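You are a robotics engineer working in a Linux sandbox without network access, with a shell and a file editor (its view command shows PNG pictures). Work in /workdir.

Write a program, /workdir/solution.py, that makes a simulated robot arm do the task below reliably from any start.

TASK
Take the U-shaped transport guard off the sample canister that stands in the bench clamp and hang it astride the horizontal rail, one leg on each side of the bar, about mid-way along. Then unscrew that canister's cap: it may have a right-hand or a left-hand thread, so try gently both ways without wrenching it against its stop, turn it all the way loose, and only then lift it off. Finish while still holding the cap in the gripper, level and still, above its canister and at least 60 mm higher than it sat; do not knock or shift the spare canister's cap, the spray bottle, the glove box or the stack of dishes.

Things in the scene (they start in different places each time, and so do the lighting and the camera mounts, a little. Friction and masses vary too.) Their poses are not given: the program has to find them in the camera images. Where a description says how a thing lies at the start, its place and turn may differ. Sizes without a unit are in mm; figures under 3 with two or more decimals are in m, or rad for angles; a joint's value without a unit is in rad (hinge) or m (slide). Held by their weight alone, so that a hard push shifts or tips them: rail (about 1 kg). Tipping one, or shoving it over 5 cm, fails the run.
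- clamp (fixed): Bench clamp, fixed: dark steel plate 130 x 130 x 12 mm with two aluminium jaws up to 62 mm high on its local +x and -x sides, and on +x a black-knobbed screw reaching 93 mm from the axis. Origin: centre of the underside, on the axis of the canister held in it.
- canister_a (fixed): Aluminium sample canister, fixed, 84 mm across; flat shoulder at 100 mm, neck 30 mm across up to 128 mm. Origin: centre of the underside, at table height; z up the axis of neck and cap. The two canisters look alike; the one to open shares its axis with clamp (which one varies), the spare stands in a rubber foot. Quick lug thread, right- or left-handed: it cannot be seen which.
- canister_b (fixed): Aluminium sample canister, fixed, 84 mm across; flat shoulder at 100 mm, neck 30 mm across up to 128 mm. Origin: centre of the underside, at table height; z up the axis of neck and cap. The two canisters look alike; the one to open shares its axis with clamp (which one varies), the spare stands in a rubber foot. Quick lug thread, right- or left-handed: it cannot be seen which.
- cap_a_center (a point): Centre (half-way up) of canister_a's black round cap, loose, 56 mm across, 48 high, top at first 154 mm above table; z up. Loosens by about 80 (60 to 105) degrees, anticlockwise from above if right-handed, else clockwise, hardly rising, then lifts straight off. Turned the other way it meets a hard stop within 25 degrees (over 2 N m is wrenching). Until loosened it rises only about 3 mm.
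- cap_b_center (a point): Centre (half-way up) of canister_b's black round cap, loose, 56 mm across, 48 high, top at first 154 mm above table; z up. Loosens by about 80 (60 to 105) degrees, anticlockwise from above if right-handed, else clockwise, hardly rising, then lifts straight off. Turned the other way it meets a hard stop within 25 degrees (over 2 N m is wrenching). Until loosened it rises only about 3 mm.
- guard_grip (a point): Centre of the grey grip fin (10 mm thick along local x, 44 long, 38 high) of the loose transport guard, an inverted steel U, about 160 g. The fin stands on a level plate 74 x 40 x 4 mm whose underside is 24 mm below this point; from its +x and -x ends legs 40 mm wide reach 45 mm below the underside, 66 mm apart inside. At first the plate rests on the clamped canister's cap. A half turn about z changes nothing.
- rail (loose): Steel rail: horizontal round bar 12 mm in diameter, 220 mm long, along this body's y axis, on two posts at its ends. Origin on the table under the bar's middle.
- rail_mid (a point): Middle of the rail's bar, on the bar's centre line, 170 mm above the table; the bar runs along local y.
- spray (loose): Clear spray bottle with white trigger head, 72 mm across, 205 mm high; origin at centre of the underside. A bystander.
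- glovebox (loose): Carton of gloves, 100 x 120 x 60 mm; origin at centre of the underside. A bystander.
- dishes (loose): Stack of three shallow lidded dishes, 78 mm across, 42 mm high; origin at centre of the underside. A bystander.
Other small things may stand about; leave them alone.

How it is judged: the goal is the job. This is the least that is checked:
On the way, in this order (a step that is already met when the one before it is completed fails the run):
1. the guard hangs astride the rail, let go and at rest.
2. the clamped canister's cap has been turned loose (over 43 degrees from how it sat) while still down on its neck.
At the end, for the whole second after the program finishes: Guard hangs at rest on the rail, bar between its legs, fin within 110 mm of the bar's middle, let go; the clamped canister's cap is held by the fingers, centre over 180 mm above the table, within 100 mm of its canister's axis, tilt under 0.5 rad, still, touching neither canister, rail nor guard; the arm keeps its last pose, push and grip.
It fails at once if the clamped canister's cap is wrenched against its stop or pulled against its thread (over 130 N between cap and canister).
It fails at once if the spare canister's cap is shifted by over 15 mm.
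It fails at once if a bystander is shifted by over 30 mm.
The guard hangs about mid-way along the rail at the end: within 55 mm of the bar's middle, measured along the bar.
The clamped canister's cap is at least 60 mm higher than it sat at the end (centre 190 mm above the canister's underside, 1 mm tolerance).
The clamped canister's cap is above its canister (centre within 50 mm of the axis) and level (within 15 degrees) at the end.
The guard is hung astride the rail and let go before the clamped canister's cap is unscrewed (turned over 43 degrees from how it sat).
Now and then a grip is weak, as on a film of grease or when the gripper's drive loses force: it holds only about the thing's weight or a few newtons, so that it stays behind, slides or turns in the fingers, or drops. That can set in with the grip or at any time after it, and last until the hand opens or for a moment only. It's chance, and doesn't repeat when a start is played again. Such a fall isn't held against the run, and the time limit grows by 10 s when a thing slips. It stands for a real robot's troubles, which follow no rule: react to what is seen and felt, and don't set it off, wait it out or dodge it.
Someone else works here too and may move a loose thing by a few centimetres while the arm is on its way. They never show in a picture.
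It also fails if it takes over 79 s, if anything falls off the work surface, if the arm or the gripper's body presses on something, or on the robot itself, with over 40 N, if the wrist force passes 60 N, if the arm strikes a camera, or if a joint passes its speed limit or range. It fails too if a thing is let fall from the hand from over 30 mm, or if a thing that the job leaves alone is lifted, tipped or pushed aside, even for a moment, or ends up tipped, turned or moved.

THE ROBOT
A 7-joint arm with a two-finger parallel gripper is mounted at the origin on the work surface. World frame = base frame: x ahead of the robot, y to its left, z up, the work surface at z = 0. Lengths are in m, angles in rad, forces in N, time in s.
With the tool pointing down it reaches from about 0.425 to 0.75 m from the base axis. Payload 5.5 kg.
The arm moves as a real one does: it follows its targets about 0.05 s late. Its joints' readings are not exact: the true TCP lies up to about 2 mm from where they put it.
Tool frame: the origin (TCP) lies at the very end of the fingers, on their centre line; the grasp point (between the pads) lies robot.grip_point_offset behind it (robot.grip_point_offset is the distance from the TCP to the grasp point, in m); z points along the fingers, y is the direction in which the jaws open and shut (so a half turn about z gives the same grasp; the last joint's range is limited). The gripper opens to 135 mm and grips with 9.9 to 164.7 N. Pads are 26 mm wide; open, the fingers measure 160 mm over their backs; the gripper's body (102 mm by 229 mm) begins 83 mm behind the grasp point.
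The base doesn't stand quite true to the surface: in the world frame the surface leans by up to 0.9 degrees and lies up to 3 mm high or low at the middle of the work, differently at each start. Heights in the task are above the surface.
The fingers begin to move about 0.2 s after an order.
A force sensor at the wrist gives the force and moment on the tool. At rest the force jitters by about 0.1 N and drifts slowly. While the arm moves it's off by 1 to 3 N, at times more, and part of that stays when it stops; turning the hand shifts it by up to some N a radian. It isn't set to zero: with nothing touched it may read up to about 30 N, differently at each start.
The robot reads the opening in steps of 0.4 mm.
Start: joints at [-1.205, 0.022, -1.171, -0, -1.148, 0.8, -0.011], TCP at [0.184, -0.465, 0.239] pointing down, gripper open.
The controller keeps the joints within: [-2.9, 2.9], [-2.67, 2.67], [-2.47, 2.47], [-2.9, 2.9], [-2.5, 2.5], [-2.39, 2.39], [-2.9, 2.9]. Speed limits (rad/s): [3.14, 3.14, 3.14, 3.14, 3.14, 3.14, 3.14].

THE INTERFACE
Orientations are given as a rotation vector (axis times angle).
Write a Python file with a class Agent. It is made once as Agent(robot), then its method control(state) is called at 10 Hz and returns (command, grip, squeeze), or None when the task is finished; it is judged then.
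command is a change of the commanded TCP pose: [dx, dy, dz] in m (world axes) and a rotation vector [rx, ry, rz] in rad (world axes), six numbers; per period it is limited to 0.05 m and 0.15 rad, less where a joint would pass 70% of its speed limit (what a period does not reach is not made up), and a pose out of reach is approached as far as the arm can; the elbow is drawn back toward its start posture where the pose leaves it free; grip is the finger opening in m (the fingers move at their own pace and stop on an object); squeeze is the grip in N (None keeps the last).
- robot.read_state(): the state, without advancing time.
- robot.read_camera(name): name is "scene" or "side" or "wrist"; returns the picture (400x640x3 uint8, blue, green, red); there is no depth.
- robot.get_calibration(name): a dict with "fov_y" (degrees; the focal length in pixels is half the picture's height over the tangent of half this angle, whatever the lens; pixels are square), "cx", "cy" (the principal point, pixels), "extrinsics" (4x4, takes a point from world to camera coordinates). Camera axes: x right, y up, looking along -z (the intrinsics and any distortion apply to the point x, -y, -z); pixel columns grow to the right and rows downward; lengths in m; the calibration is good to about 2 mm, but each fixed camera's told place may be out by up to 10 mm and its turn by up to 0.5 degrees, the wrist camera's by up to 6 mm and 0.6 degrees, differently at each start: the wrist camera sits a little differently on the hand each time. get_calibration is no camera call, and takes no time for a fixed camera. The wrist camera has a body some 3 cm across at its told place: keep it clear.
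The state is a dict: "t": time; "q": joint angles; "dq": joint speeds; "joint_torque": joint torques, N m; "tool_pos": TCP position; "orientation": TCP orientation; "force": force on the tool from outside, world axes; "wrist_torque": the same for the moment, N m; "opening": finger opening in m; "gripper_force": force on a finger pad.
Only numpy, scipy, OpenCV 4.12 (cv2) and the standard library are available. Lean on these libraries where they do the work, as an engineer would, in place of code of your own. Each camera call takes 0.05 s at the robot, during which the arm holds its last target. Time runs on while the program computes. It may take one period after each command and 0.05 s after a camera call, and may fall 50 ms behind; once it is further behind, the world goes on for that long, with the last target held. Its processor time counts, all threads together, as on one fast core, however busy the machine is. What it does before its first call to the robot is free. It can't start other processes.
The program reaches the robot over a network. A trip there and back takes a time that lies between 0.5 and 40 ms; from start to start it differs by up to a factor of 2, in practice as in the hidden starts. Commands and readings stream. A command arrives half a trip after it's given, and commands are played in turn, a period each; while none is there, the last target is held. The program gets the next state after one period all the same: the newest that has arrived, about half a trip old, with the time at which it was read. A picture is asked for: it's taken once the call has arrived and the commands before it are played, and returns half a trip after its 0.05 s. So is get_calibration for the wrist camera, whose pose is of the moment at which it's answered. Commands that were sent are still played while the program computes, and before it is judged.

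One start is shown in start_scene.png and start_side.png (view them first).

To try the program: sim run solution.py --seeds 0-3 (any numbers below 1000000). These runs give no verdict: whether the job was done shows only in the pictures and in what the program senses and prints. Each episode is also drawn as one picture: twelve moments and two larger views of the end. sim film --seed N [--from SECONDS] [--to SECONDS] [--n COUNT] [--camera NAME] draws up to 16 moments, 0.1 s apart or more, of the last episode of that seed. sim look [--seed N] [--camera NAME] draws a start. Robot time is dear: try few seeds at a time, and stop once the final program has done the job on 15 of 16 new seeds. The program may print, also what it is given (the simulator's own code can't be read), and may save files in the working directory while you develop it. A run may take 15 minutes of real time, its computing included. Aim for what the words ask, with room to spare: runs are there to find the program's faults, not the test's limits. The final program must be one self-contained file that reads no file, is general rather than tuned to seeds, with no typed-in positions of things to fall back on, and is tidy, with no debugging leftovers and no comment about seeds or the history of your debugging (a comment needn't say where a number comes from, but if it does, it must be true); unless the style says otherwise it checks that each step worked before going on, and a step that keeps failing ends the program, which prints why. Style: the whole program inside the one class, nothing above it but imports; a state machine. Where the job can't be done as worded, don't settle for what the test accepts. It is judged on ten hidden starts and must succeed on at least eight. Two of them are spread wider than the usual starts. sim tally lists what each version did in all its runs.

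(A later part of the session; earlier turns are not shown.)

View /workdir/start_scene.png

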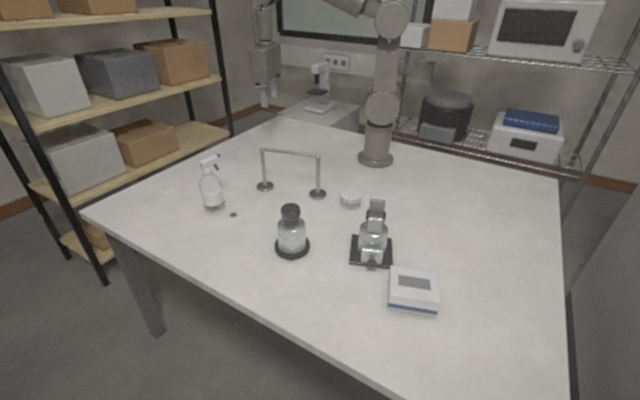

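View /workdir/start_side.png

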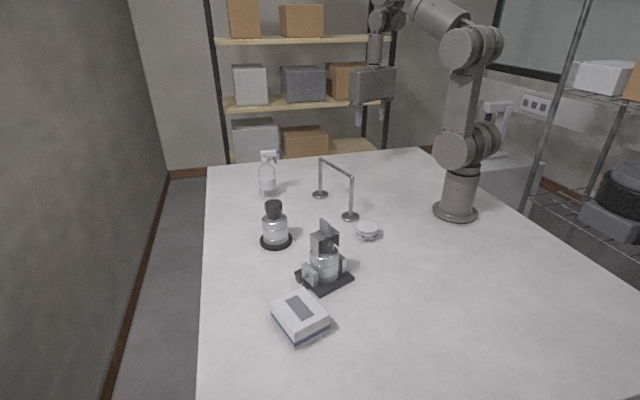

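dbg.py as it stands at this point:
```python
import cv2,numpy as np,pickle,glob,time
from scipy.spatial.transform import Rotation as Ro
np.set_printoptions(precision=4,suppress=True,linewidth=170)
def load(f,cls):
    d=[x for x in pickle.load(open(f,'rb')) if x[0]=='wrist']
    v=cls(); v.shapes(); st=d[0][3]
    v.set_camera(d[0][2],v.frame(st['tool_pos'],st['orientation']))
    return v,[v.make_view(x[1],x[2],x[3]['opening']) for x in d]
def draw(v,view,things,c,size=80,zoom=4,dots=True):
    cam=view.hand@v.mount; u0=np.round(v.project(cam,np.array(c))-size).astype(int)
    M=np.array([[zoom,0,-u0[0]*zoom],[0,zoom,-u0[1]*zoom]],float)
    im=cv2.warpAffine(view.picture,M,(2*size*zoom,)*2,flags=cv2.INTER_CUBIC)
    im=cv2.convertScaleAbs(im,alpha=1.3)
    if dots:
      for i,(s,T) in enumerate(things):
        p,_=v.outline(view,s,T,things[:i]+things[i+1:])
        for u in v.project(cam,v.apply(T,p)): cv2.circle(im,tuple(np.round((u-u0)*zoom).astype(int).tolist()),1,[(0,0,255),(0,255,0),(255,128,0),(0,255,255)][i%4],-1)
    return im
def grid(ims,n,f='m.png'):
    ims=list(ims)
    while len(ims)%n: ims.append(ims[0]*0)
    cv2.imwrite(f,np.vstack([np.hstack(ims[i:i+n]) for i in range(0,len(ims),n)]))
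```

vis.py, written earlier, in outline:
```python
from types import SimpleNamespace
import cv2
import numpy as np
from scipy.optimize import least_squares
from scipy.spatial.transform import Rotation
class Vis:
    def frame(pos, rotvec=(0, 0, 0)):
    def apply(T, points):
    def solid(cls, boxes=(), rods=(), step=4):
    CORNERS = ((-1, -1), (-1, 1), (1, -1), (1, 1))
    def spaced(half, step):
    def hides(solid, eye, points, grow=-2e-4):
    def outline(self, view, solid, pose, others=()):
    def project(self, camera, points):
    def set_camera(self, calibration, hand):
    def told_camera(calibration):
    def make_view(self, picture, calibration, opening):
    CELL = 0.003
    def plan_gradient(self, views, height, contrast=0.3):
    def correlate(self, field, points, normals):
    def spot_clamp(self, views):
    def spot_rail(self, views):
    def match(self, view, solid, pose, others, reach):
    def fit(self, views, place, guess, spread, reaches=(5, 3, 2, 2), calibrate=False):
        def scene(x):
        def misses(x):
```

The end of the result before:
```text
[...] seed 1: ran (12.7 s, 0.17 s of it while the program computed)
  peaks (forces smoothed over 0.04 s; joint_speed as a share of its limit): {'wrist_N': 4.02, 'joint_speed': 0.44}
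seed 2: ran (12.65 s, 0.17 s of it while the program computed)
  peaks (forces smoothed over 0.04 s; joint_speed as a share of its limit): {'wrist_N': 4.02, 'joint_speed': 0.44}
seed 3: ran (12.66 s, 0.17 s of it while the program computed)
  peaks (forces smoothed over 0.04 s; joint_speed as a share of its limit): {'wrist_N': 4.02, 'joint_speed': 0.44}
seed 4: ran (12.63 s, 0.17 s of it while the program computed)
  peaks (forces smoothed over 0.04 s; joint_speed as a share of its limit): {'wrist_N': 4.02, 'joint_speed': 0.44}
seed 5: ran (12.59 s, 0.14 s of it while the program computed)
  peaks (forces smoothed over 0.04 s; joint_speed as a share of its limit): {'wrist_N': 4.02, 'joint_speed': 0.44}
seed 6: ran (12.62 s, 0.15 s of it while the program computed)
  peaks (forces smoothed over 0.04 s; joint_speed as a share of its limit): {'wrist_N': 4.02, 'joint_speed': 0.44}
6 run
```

```bash
cd /workdir; cat > t3.py <<'E'
from dbg import *; from vis import Vis
o=[]
for f in sorted(glob.glob('data/b*')):
    v,A=load(f,Vis); V=A[1:3]; t=time.process_time()
    c=v.spot_clamp(V); r=v.spot_rail(V)
    place=lambda p:[(v.clamp,v.frame(p[:3],(0,0,p[3]))),(v.rail,v.frame(p[4:7],(0,0,p[7])))]
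    p,q=v.fit(V,place,[c[1],c[2],0,c[3],r[1],r[2],0,r[3]],[.01,.01,.005,.1]*2,calibrate=True)
    sc=[]
    for yaw in np.radians(np.arange(-90,90,6)):
        s=0
        for w in A[1:4]:
            m=v.match(w,v.guard,v.frame(p[:3]+[0,0,.178],(0,0,yaw)),[],2); s+=m[3].sum()/max(30,len(m[3]))
        sc.append((s,yaw))
    yaw=max(sc)[1]; print(np.array(sc)[:,0].round(1))
    place2=lambda p:place(p)+[(v.guard,v.frame(p[:3]+[p[8],p[9],.178],(0,0,p[10]))),(v.cap,v.frame(p[:3]+[0,0,.13]))]
    p,q=v.fit(A[1:],place2,np.r_[p,0,0,yaw],[.01,.01,.005,.1]*2+[.003,.003,.1],reaches=(6,4,3,2,2,2),calibrate=True)
    print(p,q,v.mount_error)
    for w in A[3:]: o.append(draw(v,w,place2(p),p[:3]+[0,0,.12],size=80,zoom=3))
    o.append(draw(v,A[4],place2(p),p[:3]+[0,0,.12],size=80,zoom=3,dots=False))
grid(o[:16],4)
L=pickle.load(open('data/lb00.pkl','rb'))
for (st,_),(_,cmd) in zip(L[1:],L): print('%.2f'%st['t'],(st['tool_pos']-cmd)*1e3,st['force'],st['wrist_torque'],st['q'][6].round(3))
E
OMP_NUM_THREADS=1 python3 t3.py
```

View /workdir/m.png

```text
[1.2 1.2 1.2 1.3 1.3 1.3 1.2 1.2 1.3 1.3 1.4 1.4 1.5 1.6 1.5 1.4 1.5 1.5 1.5 1.5 1.4 1.4 1.4 1.3 1.3 1.3 1.3 1.2 1.2 1.2]
[ 0.4541  0.1861 -0.0024  1.2185  0.5926 -0.2448  0.0034 -0.1358  0.0016  0.0005 -0.1722] 0.39175931618999493 [ 0.4907  0.9595  0.5585  1.6499 -0.6155  1.2865]
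[1.1 1.1 1.1 1.  1.  1.1 1.1 1.2 1.2 1.3 1.3 1.3 1.4 1.4 1.4 1.4 1.5 1.4 1.4 1.3 1.3 1.2 1.2 1.2 1.1 1.1 1.2 1.1 1.1 1.1]
[ 0.4897 -0.2627 -0.0027  0.453   0.5519  0.2994 -0.0004 -0.0495  0.0002  0.0013  0.0822] 0.3715611803874153 [ 0.58    0.5474 -0.1012  0.3534  0.3695  1.3669]
[1.1 1.1 1.1 1.2 1.3 1.4 1.4 1.4 1.3 1.4 1.4 1.6 1.7 1.8 1.7 1.5 1.5 1.5 1.3 1.3 1.3 1.3 1.3 1.3 1.2 1.2 1.2 1.1 1.1 1.1]
[ 0.5259  0.1685 -0.0042  1.1571  0.5077 -0.2101 -0.0006 -0.1882 -0.0005 -0.0021 -0.2316] 0.43702472810451953 [ 0.3059  0.6172  0.0035  0.2377 -0.0192  1.193 ]
[1.2 1.2 1.2 1.2 1.3 1.4 1.4 1.4 1.5 1.5 1.6 1.6 1.6 1.8 2.  1.9 1.8 1.7 1.7 1.5 1.5 1.4 1.4 1.3 1.3 1.2 1.2 1.1 1.2 1.3]
[ 0.4761  0.2768 -0.0066  1.1665  0.493  -0.0637  0.0002 -0.2652 -0.0011 -0.0004 -0.0784] 0.411906896864611 [ 0.0402 -0.1531 -0.2106  1.0126 -1.501  -0.0637]
[1.4 1.5 1.5 1.6 1.5 1.5 1.6 1.5 1.5 1.5 1.5 1.4 1.3 1.3 1.3 1.3 1.2 1.2 1.3 1.2 1.2 1.1 1.2 1.1 1.2 1.2 1.3 1.4 1.4 1.4]
[ 0.5481 -0.2426 -0.0042  1.3583  0.5147  0.335   0.0013 -0.2669 -0.0012 -0.0004 -0.9127] 0.4183232968931723 [-0.4274  1.0175  0.1271  0.2859 -0.2602 -0.0973]
[1.2 1.2 1.2 1.3 1.4 1.4 1.4 1.5 1.6 1.6 1.8 2.  2.1 1.8 1.7 1.5 1.5 1.5 1.4 1.4 1.3 1.3 1.3 1.3 1.3 1.2 1.2 1.2 1.2 1.1]
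[ 0.4323  0.1277  0.0018  1.4479  0.4665 -0.2404  0.0024 -0.1052 -0.0009 -0.0006 -0.3383] 0.4388608869304499 [-0.1799  0.4049  0.611   0.408   0.0812  0.7893]
0.17 [-3.7986 -0.8264 -2.0986] [ 2.5982  0.8325 -0.6951] [ 0.0917  0.0591 -0.0363] -0.011
0.28 [-9.3389 -2.8503 -4.001 ] [ 2.5313 -0.1115 -0.5177] [-0.0673  0.0295 -0.0395] -0.011
0.38 [-13.9005  -3.5937  -5.5682] [ 2.5726 -0.155  -1.1323] [-0.0199  0.0394 -0.0264] -0.011
0.47 [-17.1615  -5.9483  -7.1448] [ 2.9406 -1.8106 -0.1539] [-0.0592  0.0074 -0.0383] -0.011
0.57 [-19.6842  -8.3487  -8.4762] [ 2.2864 -0.2842  0.8589] [-0.0734  0.004  -0.033 ] -0.011
0.68 [-21.255  -10.9494  -9.4552] [ 3.2453 -0.0823 -0.1416] [-0.0767 -0.0194 -0.0368] -0.011
0.78 [-21.8524 -13.5338 -10.0842] [ 3.1773 -1.1733 -0.991 ] [-0.0822 -0.0313 -0.026 ] -0.011
0.88 [-21.5163 -15.8668 -10.3672] [ 4.6067 -0.0373 -0.1857] [-0.0891 -0.0535 -0.022 ] -0.011
0.97 [-20.334  -17.6962 -10.3014] [ 4.0555 -0.1531 -0.6467] [-0.0784 -0.0613 -0.0252] -0.011
1.07 [-18.4643 -18.7937  -9.8866] [ 3.7789 -0.223  -0.8257] [-0.0563 -0.08   -0.0137] -0.011
1.18 [-16.0895 -18.9588  -9.1233] [ 4.1395 -0.467   0.1819] [-0.0558 -0.0832 -0.0224] -0.011
1.27 [-13.4011 -18.0463  -8.0205] [ 3.6142  0.0329 -0.0347] [-0.0279 -0.0839 -0.0165] -0.011
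1.38 [-10.5807 -15.9871  -6.5752] [ 3.8916 -0.128   1.1703] [-0.0011 -0.092  -0.0164] -0.011
1.48 [ -7.7343 -12.7555  -4.7957] [4.4693 0.116  0.1384] [ 0.0145 -0.0775 -0.0022] -0.011
1.57 [-4.8981 -8.4155 -2.6716] [3.3248 0.2505 0.7674] [ 0.0536 -0.0746 -0.0092] -0.011
1.68 [-1.9435 -3.0727 -0.2145] [3.802  0.7298 0.6229] [ 0.0767 -0.0635 -0.0103] -0.011
1.77 [-0.283  -0.2735  0.9909] [ 3.6766 -0.0277  0.0547] [ 0.021  -0.0628 -0.0183] -0.011
1.88 [ 0.3462 -0.512   1.5392] [ 3.5659 -0.289   0.1019] [-0.0027 -0.0317 -0.0169] -0.011
1.98 [ 1.001  -0.7634  2.0444] [ 3.5222 -0.5044  0.9235] [-0.0207 -0.0298 -0.0098] -0.011
2.16 [-1.5438 -7.6558  0.2594] [ 2.6048 -1.498   0.2139] [-0.1432  0.0297 -0.0235] -0.011
2.26 [ -4.6086 -19.3494  -1.1031] [ 4.0389 -1.9465 -0.2232] [-0.2287  0.0075 -0.0262] -0.011
2.36 [ -4.9661 -28.2854  -2.0224] [ 3.9508 -1.0826 -0.4462] [-0.1904 -0.0517 -0.0198] -0.011
2.46 [ -3.2118 -35.2993  -2.6379] [ 3.3756 -0.8872  1.3727] [-0.1006 -0.1047 -0.015 ] -0.011
2.56 [ -0.4263 -42.9118  -2.5755] [3.5492 0.0433 0.4861] [-0.0236 -0.1237 -0.0071] -0.018
2.66 [  2.8997 -50.4167  -2.5222] [ 5.0905  0.0207 -1.3827] [-0.0279 -0.1049 -0.0022] -0.032
2.76 [  6.1066 -53.1306  -2.2167] [4.6014 0.1624 0.9211] [-0.023  -0.1132 -0.0067] -0.043
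2.86 [  7.3974 -48.7223  -1.7024] [ 4.0958 -0.0407  0.3176] [ 0.0347 -0.0856  0.0004] -0.046
2.96 [  5.3815 -39.7978  -1.3653] [ 3.7399  0.8349 -0.3474] [ 0.1061 -0.0317  0.0118] -0.046
3.06 [  1.1593 -28.5851  -1.2485] [ 1.4386  0.8936 -0.1514] [0.1231 0.1261 0.0109] -0.046
3.16 [ -0.3158 -22.2302  -0.8913] [3.1101 0.5161 0.0312] [ 0.0701 -0.0213  0.0153] -0.046
3.26 [ -0.2395 -22.2235  -0.3467] [ 3.4408 -0.3638  0.232 ] [-0.0209 -0.0361  0.0086] -0.047
3.36 [ -0.36   -22.2613   0.0462] [ 3.2994 -0.5909  0.0601] [-0.035  -0.0307  0.0082] -0.048
3.71 [  0.5266 -22.1962   2.0697] [ 3.1598 -0.1795  0.361 ] [-0.0348 -0.0281  0.0054] -0.049
3.81 [  1.4873 -22.4743   4.6453] [3.7445 0.4091 0.8413] [-0.0264 -0.0395  0.0019] -0.049
3.91 [  2.3489 -23.0789   6.7573] [3.5975 0.562  0.8395] [-0.0259 -0.0305  0.0093] -0.049
4.01 [  3.1692 -23.9284   8.5017] [ 3.729  -0.3841  0.9071] [-0.0338 -0.0313 -0.0037] -0.05
4.11 [  3.7451 -24.4636   9.8089] [ 3.6103 -0.3123  0.9901] [-0.0446 -0.0288  0.0077] -0.05
4.21 [  4.0314 -24.5384  10.6773] [4.2209 0.2802 0.673 ] [-0.0345 -0.0226 -0.0023] -0.05
4.31 [  4.1367 -24.5329  11.0921] [ 3.448  -0.3506  0.5161] [-0.0349 -0.0165  0.0012] -0.051
4.41 [  4.0967 -24.5064  11.0677] [3.43   0.1346 0.3409] [-0.0341 -0.0155  0.0064] -0.051
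4.51 [  3.9079 -24.4831  10.601 ] [ 3.1313  0.287  -0.0648] [-0.0324 -0.0074  0.0058] -0.052
4.61 [  3.5799 -24.4744   9.6965] [3.4534 0.2834 0.2684] [-0.0274 -0.0149  0.0024] -0.052
4.71 [  3.1118 -24.4937   8.3551] [3.4602 0.2593 0.0242] [-0.0365 -0.0051  0.0058] -0.053
4.81 [  2.5106 -24.5268   6.5801] [ 3.134  0.457 -0.336] [-0.0247 -0.0124  0.0066] -0.053
4.91 [  1.7587 -24.5044   4.3735] [ 2.8535  0.3485 -0.7171] [-0.046  -0.0035  0.0063] -0.053
5.01 [  0.8071 -24.1009   1.7759] [ 3.1264 -0.1865 -0.5951] [-0.0352 -0.0125  0.0011] -0.053
5.11 [  0.2882 -23.6076   0.4918] [ 3.8153 -0.3092  0.0833] [-0.026  -0.0563  0.01  ] -0.054
5.21 [ -0.1408 -23.3426   0.3128] [ 3.4147 -0.1045 -0.2849] [-0.0353 -0.0314 -0.0011] -0.054
5.31 [ -0.5606 -23.2151   0.1178] [ 3.6242  0.06   -0.2115] [-0.0253 -0.0384  0.0026] -0.054
5.48 [ -0.6875 -23.0444   0.1126] [ 3.5863 -0.1141  0.1186] [-0.0271 -0.0422  0.0061] -0.059
5.58 [ -0.3582 -22.8848   0.3877] [3.6726 0.0203 0.0675] [-0.0341 -0.0291 -0.0003] -0.083
5.68 [  0.4627 -22.5655   0.9166] [ 3.2299 -0.154   0.4578] [-0.034  -0.0304  0.0009] -0.132
5.78 [  1.5809 -22.1316   1.7141] [ 3.7336 -0.4303  0.2382] [-0.0306 -0.0475  0.0003] -0.202
5.88 [  1.9638 -21.9298   2.172 ] [ 2.7796  0.6775 -0.1796] [-0.0376 -0.0355  0.0119] -0.29
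5.98 [  2.0538 -21.8216   2.3006] [3.1441 0.223  0.4704] [-0.0372 -0.0386  0.0128] -0.393
6.08 [  2.1028 -21.7167   2.3736] [ 3.4025 -0.1431 -0.4086] [-0.0403 -0.0364  0.0086] -0.508
6.18 [  2.1201 -21.6156   2.4275] [ 3.754  -0.6059  0.3309] [-0.04   -0.0453  0.0078] -0.631
6.28 [  2.1144 -21.5292   2.457 ] [3.387  0.0193 0.3942] [-0.0539 -0.0378  0.0158] -0.76
6.38 [  2.085  -21.4408   2.4643] [ 3.6139  0.1668 -0.0298] [-0.042  -0.0468  0.0266] -0.89
6.48 [  2.0315 -21.3702   2.4423] [ 3.2249 -0.3143  0.4523] [-0.0504 -0.0395  0.0242] -1.019
6.58 [  1.9567 -21.3067   2.3973] [3.1133 0.1552 0.5861] [-0.0541 -0.0409  0.0163] -1.144
6.68 [  1.8614 -21.2608   2.3301] [2.8694 0.1555 0.1664] [-0.0469 -0.045   0.0258] -1.261
6.78 [  1.7425 -21.2307   2.2301] [ 3.695  -0.2363 -0.1423] [-0.0544 -0.0428  0.0305] -1.367
6.88 [  1.5991 -21.218    2.1041] [ 3.3088 -0.2883 -0.3429] [-0.0455 -0.0473  0.0261] -1.459
6.98 [  1.4406 -21.2247   1.9571] [ 3.5403 -0.256   0.1345] [-0.059  -0.0571  0.0361] -1.534
7.08 [  1.2609 -21.2564   1.784 ] [ 3.5094 -0.6293  0.3061] [-0.0518 -0.0576  0.0341] -1.587
7.18 [  1.0026 -21.3355   1.5253] [ 3.4658 -0.3427  0.0922] [-0.0505 -0.0607  0.0353] -1.617
7.28 [  0.5334 -21.4914   1.1286] [ 3.5572 -0.6816  0.0771] [-0.0522 -0.0589  0.025 ] -1.626
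7.38 [  0.2137 -21.6041   0.8945] [ 3.2956 -0.4979  0.0421] [-0.0502 -0.0567  0.0274] -1.626
7.48 [  0.0008 -21.6723   0.7487] [ 3.2212 -0.5763 -0.1118] [-0.0452 -0.0597  0.017 ] -1.626
7.67 [ -0.1614 -21.7257   0.6432] [ 3.3381 -0.505   0.0109] [-0.0449 -0.0625  0.0303] -1.626
7.77 [ -0.6065 -21.8797   0.5496] [ 3.0465 -0.6038 -0.1389] [-0.0531 -0.0346  0.029 ] -1.611
7.87 [ -0.3576 -22.2228   0.4523] [ 3.6009 -0.6949  0.2926] [-0.0385 -0.0958  0.0302] -1.582
7.97 [ -0.2451 -22.3637   0.3931] [ 3.362  -0.3201  0.1936] [-0.0513 -0.0667  0.0253] -1.539
8.07 [ -0.37   -22.4618   0.3237] [ 3.4023 -0.4412  0.2285] [-0.0528 -0.0574  0.0266] -1.483
8.17 [ -0.4621 -22.5079   0.2636] [ 3.3088 -0.6418 -0.2177] [-0.0499 -0.0613  0.0316] -1.415
8.27 [ -0.5622 -22.547    0.2063] [ 3.1841 -0.1246  0.4974] [-0.056  -0.0488  0.0313] -1.336
8.37 [ -0.6621 -22.5847   0.1448] [ 3.1515 -0.5812  0.5508] [-0.0465 -0.0553  0.0269] -1.246
8.47 [ -0.7527 -22.6167   0.0916] [ 3.3059 -0.2712  0.2218] [-0.0499 -0.0473  0.0256] -1.148
8.57 [ -0.8431 -22.646    0.0347] [ 3.8903  0.0527 -0.2372] [-0.0418 -0.0468  0.0339] -1.041
8.67 [ -0.9304 -22.6728  -0.0178] [ 3.1265 -0.0385  0.3925] [-0.0429 -0.0439  0.016 ] -0.927
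8.77 [ -1.0149 -22.7036  -0.0649] [ 3.0393  0.1671 -0.0451] [-0.0446 -0.0495  0.025 ] -0.807
8.87 [ -1.0941 -22.729   -0.1145] [ 2.6915 -0.3899 -0.24  ] [-0.0442 -0.0362  0.0188] -0.681
8.97 [ -1.1712 -22.7517  -0.1575] [ 4.1496 -0.2624 -0.3866] [-0.0398 -0.0442  0.0195] -0.551
9.07 [ -1.2452 -22.7825  -0.199 ] [3.6902 0.4617 0.0514] [-0.0394 -0.0251  0.0131] -0.417
9.17 [ -1.3145 -22.8061  -0.2423] [3.5843 0.0189 0.5297] [-0.0372 -0.028   0.0144] -0.281
9.27 [ -1.3844 -22.8286  -0.2826] [ 2.8228 -0.0837 -0.0979] [-0.0338 -0.0277  0.0078] -0.143
9.37 [ -1.4493 -22.8482  -0.3225] [ 2.9058 -0.1136 -0.0768] [-0.0368 -0.0363  0.0135] -0.005
9.47 [ -1.513  -22.8666  -0.3607] [ 3.2027 -0.4562  0.5731] [-0.031  -0.0292 -0.0058] 0.133
9.57 [ -1.5748 -22.8902  -0.3992] [ 3.8069 -0.6636  0.6731] [-0.0171 -0.0402 -0.0067] 0.27
9.67 [ -1.6341 -22.9083  -0.4346] [ 3.5501 -0.3378  0.4898] [-0.0265 -0.0312 -0.0073] 0.405
9.77 [ -1.6878 -22.9287  -0.4643] [3.6549 0.2156 0.5455] [-0.0176 -0.0353 -0.0082] 0.536
9.87 [ -1.7466 -22.9478  -0.499 ] [3.42   0.1104 0.2027] [-0.0108 -0.0371 -0.0156] 0.663
9.97 [ -1.7958 -22.9651  -0.5306] [ 3.4113 -0.5857 -0.2359] [-0.0103 -0.0264 -0.0122] 0.784
10.07 [ -1.8468 -22.9814  -0.5603] [ 3.5782  0.5916 -0.2495] [-0.015  -0.0334 -0.0187] 0.9
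10.17 [ -1.9019 -22.9984  -0.5887] [3.5199 0.0986 0.1051] [-0.0108 -0.0408 -0.0259] 1.009
10.27 [ -1.9401 -23.0123  -0.6124] [ 3.9232 -0.7671  0.1834] [-0.0107 -0.0466 -0.0196] 1.109
10.37 [ -1.9882 -23.0292  -0.6418] [ 2.6966  0.2271 -0.2672] [-0.009  -0.0389 -0.0258] 1.201
10.47 [ -2.0297 -23.0427  -0.6653] [ 2.936  -0.0821  0.0173] [-0.0039 -0.0401 -0.0287] 1.282
10.57 [ -2.0741 -23.0554  -0.6881] [ 3.5128  0.2622 -0.0261] [-0.     -0.0475 -0.0323] 1.353
10.67 [ -2.1122 -23.0715  -0.7165] [ 3.628  -0.2916 -0.2246] [-0.0043 -0.0526 -0.0345] 1.412
10.77 [ -2.1535 -23.0851  -0.7389] [ 3.6251 -0.1962 -0.1699] [-0.0024 -0.0463 -0.0328] 1.458
10.87 [ -2.1907 -23.0989  -0.7577] [ 3.6091 -0.1288  0.1918] [ 0.0082 -0.046  -0.0275] 1.49
10.97 [ -2.1045 -23.0656  -0.4907] [ 3.1863 -0.0336  0.0236] [-0.0156 -0.0039 -0.0331] 1.508
11.07 [ -1.3119 -22.8043   0.7481] [ 3.6605 -0.0384  0.0015] [-0.0009 -0.0458 -0.0297] 1.514
11.17 [ -0.6403 -22.8734   1.561 ] [3.9779 0.0128 0.3045] [ 0.0105 -0.0895 -0.0304] 1.514
```

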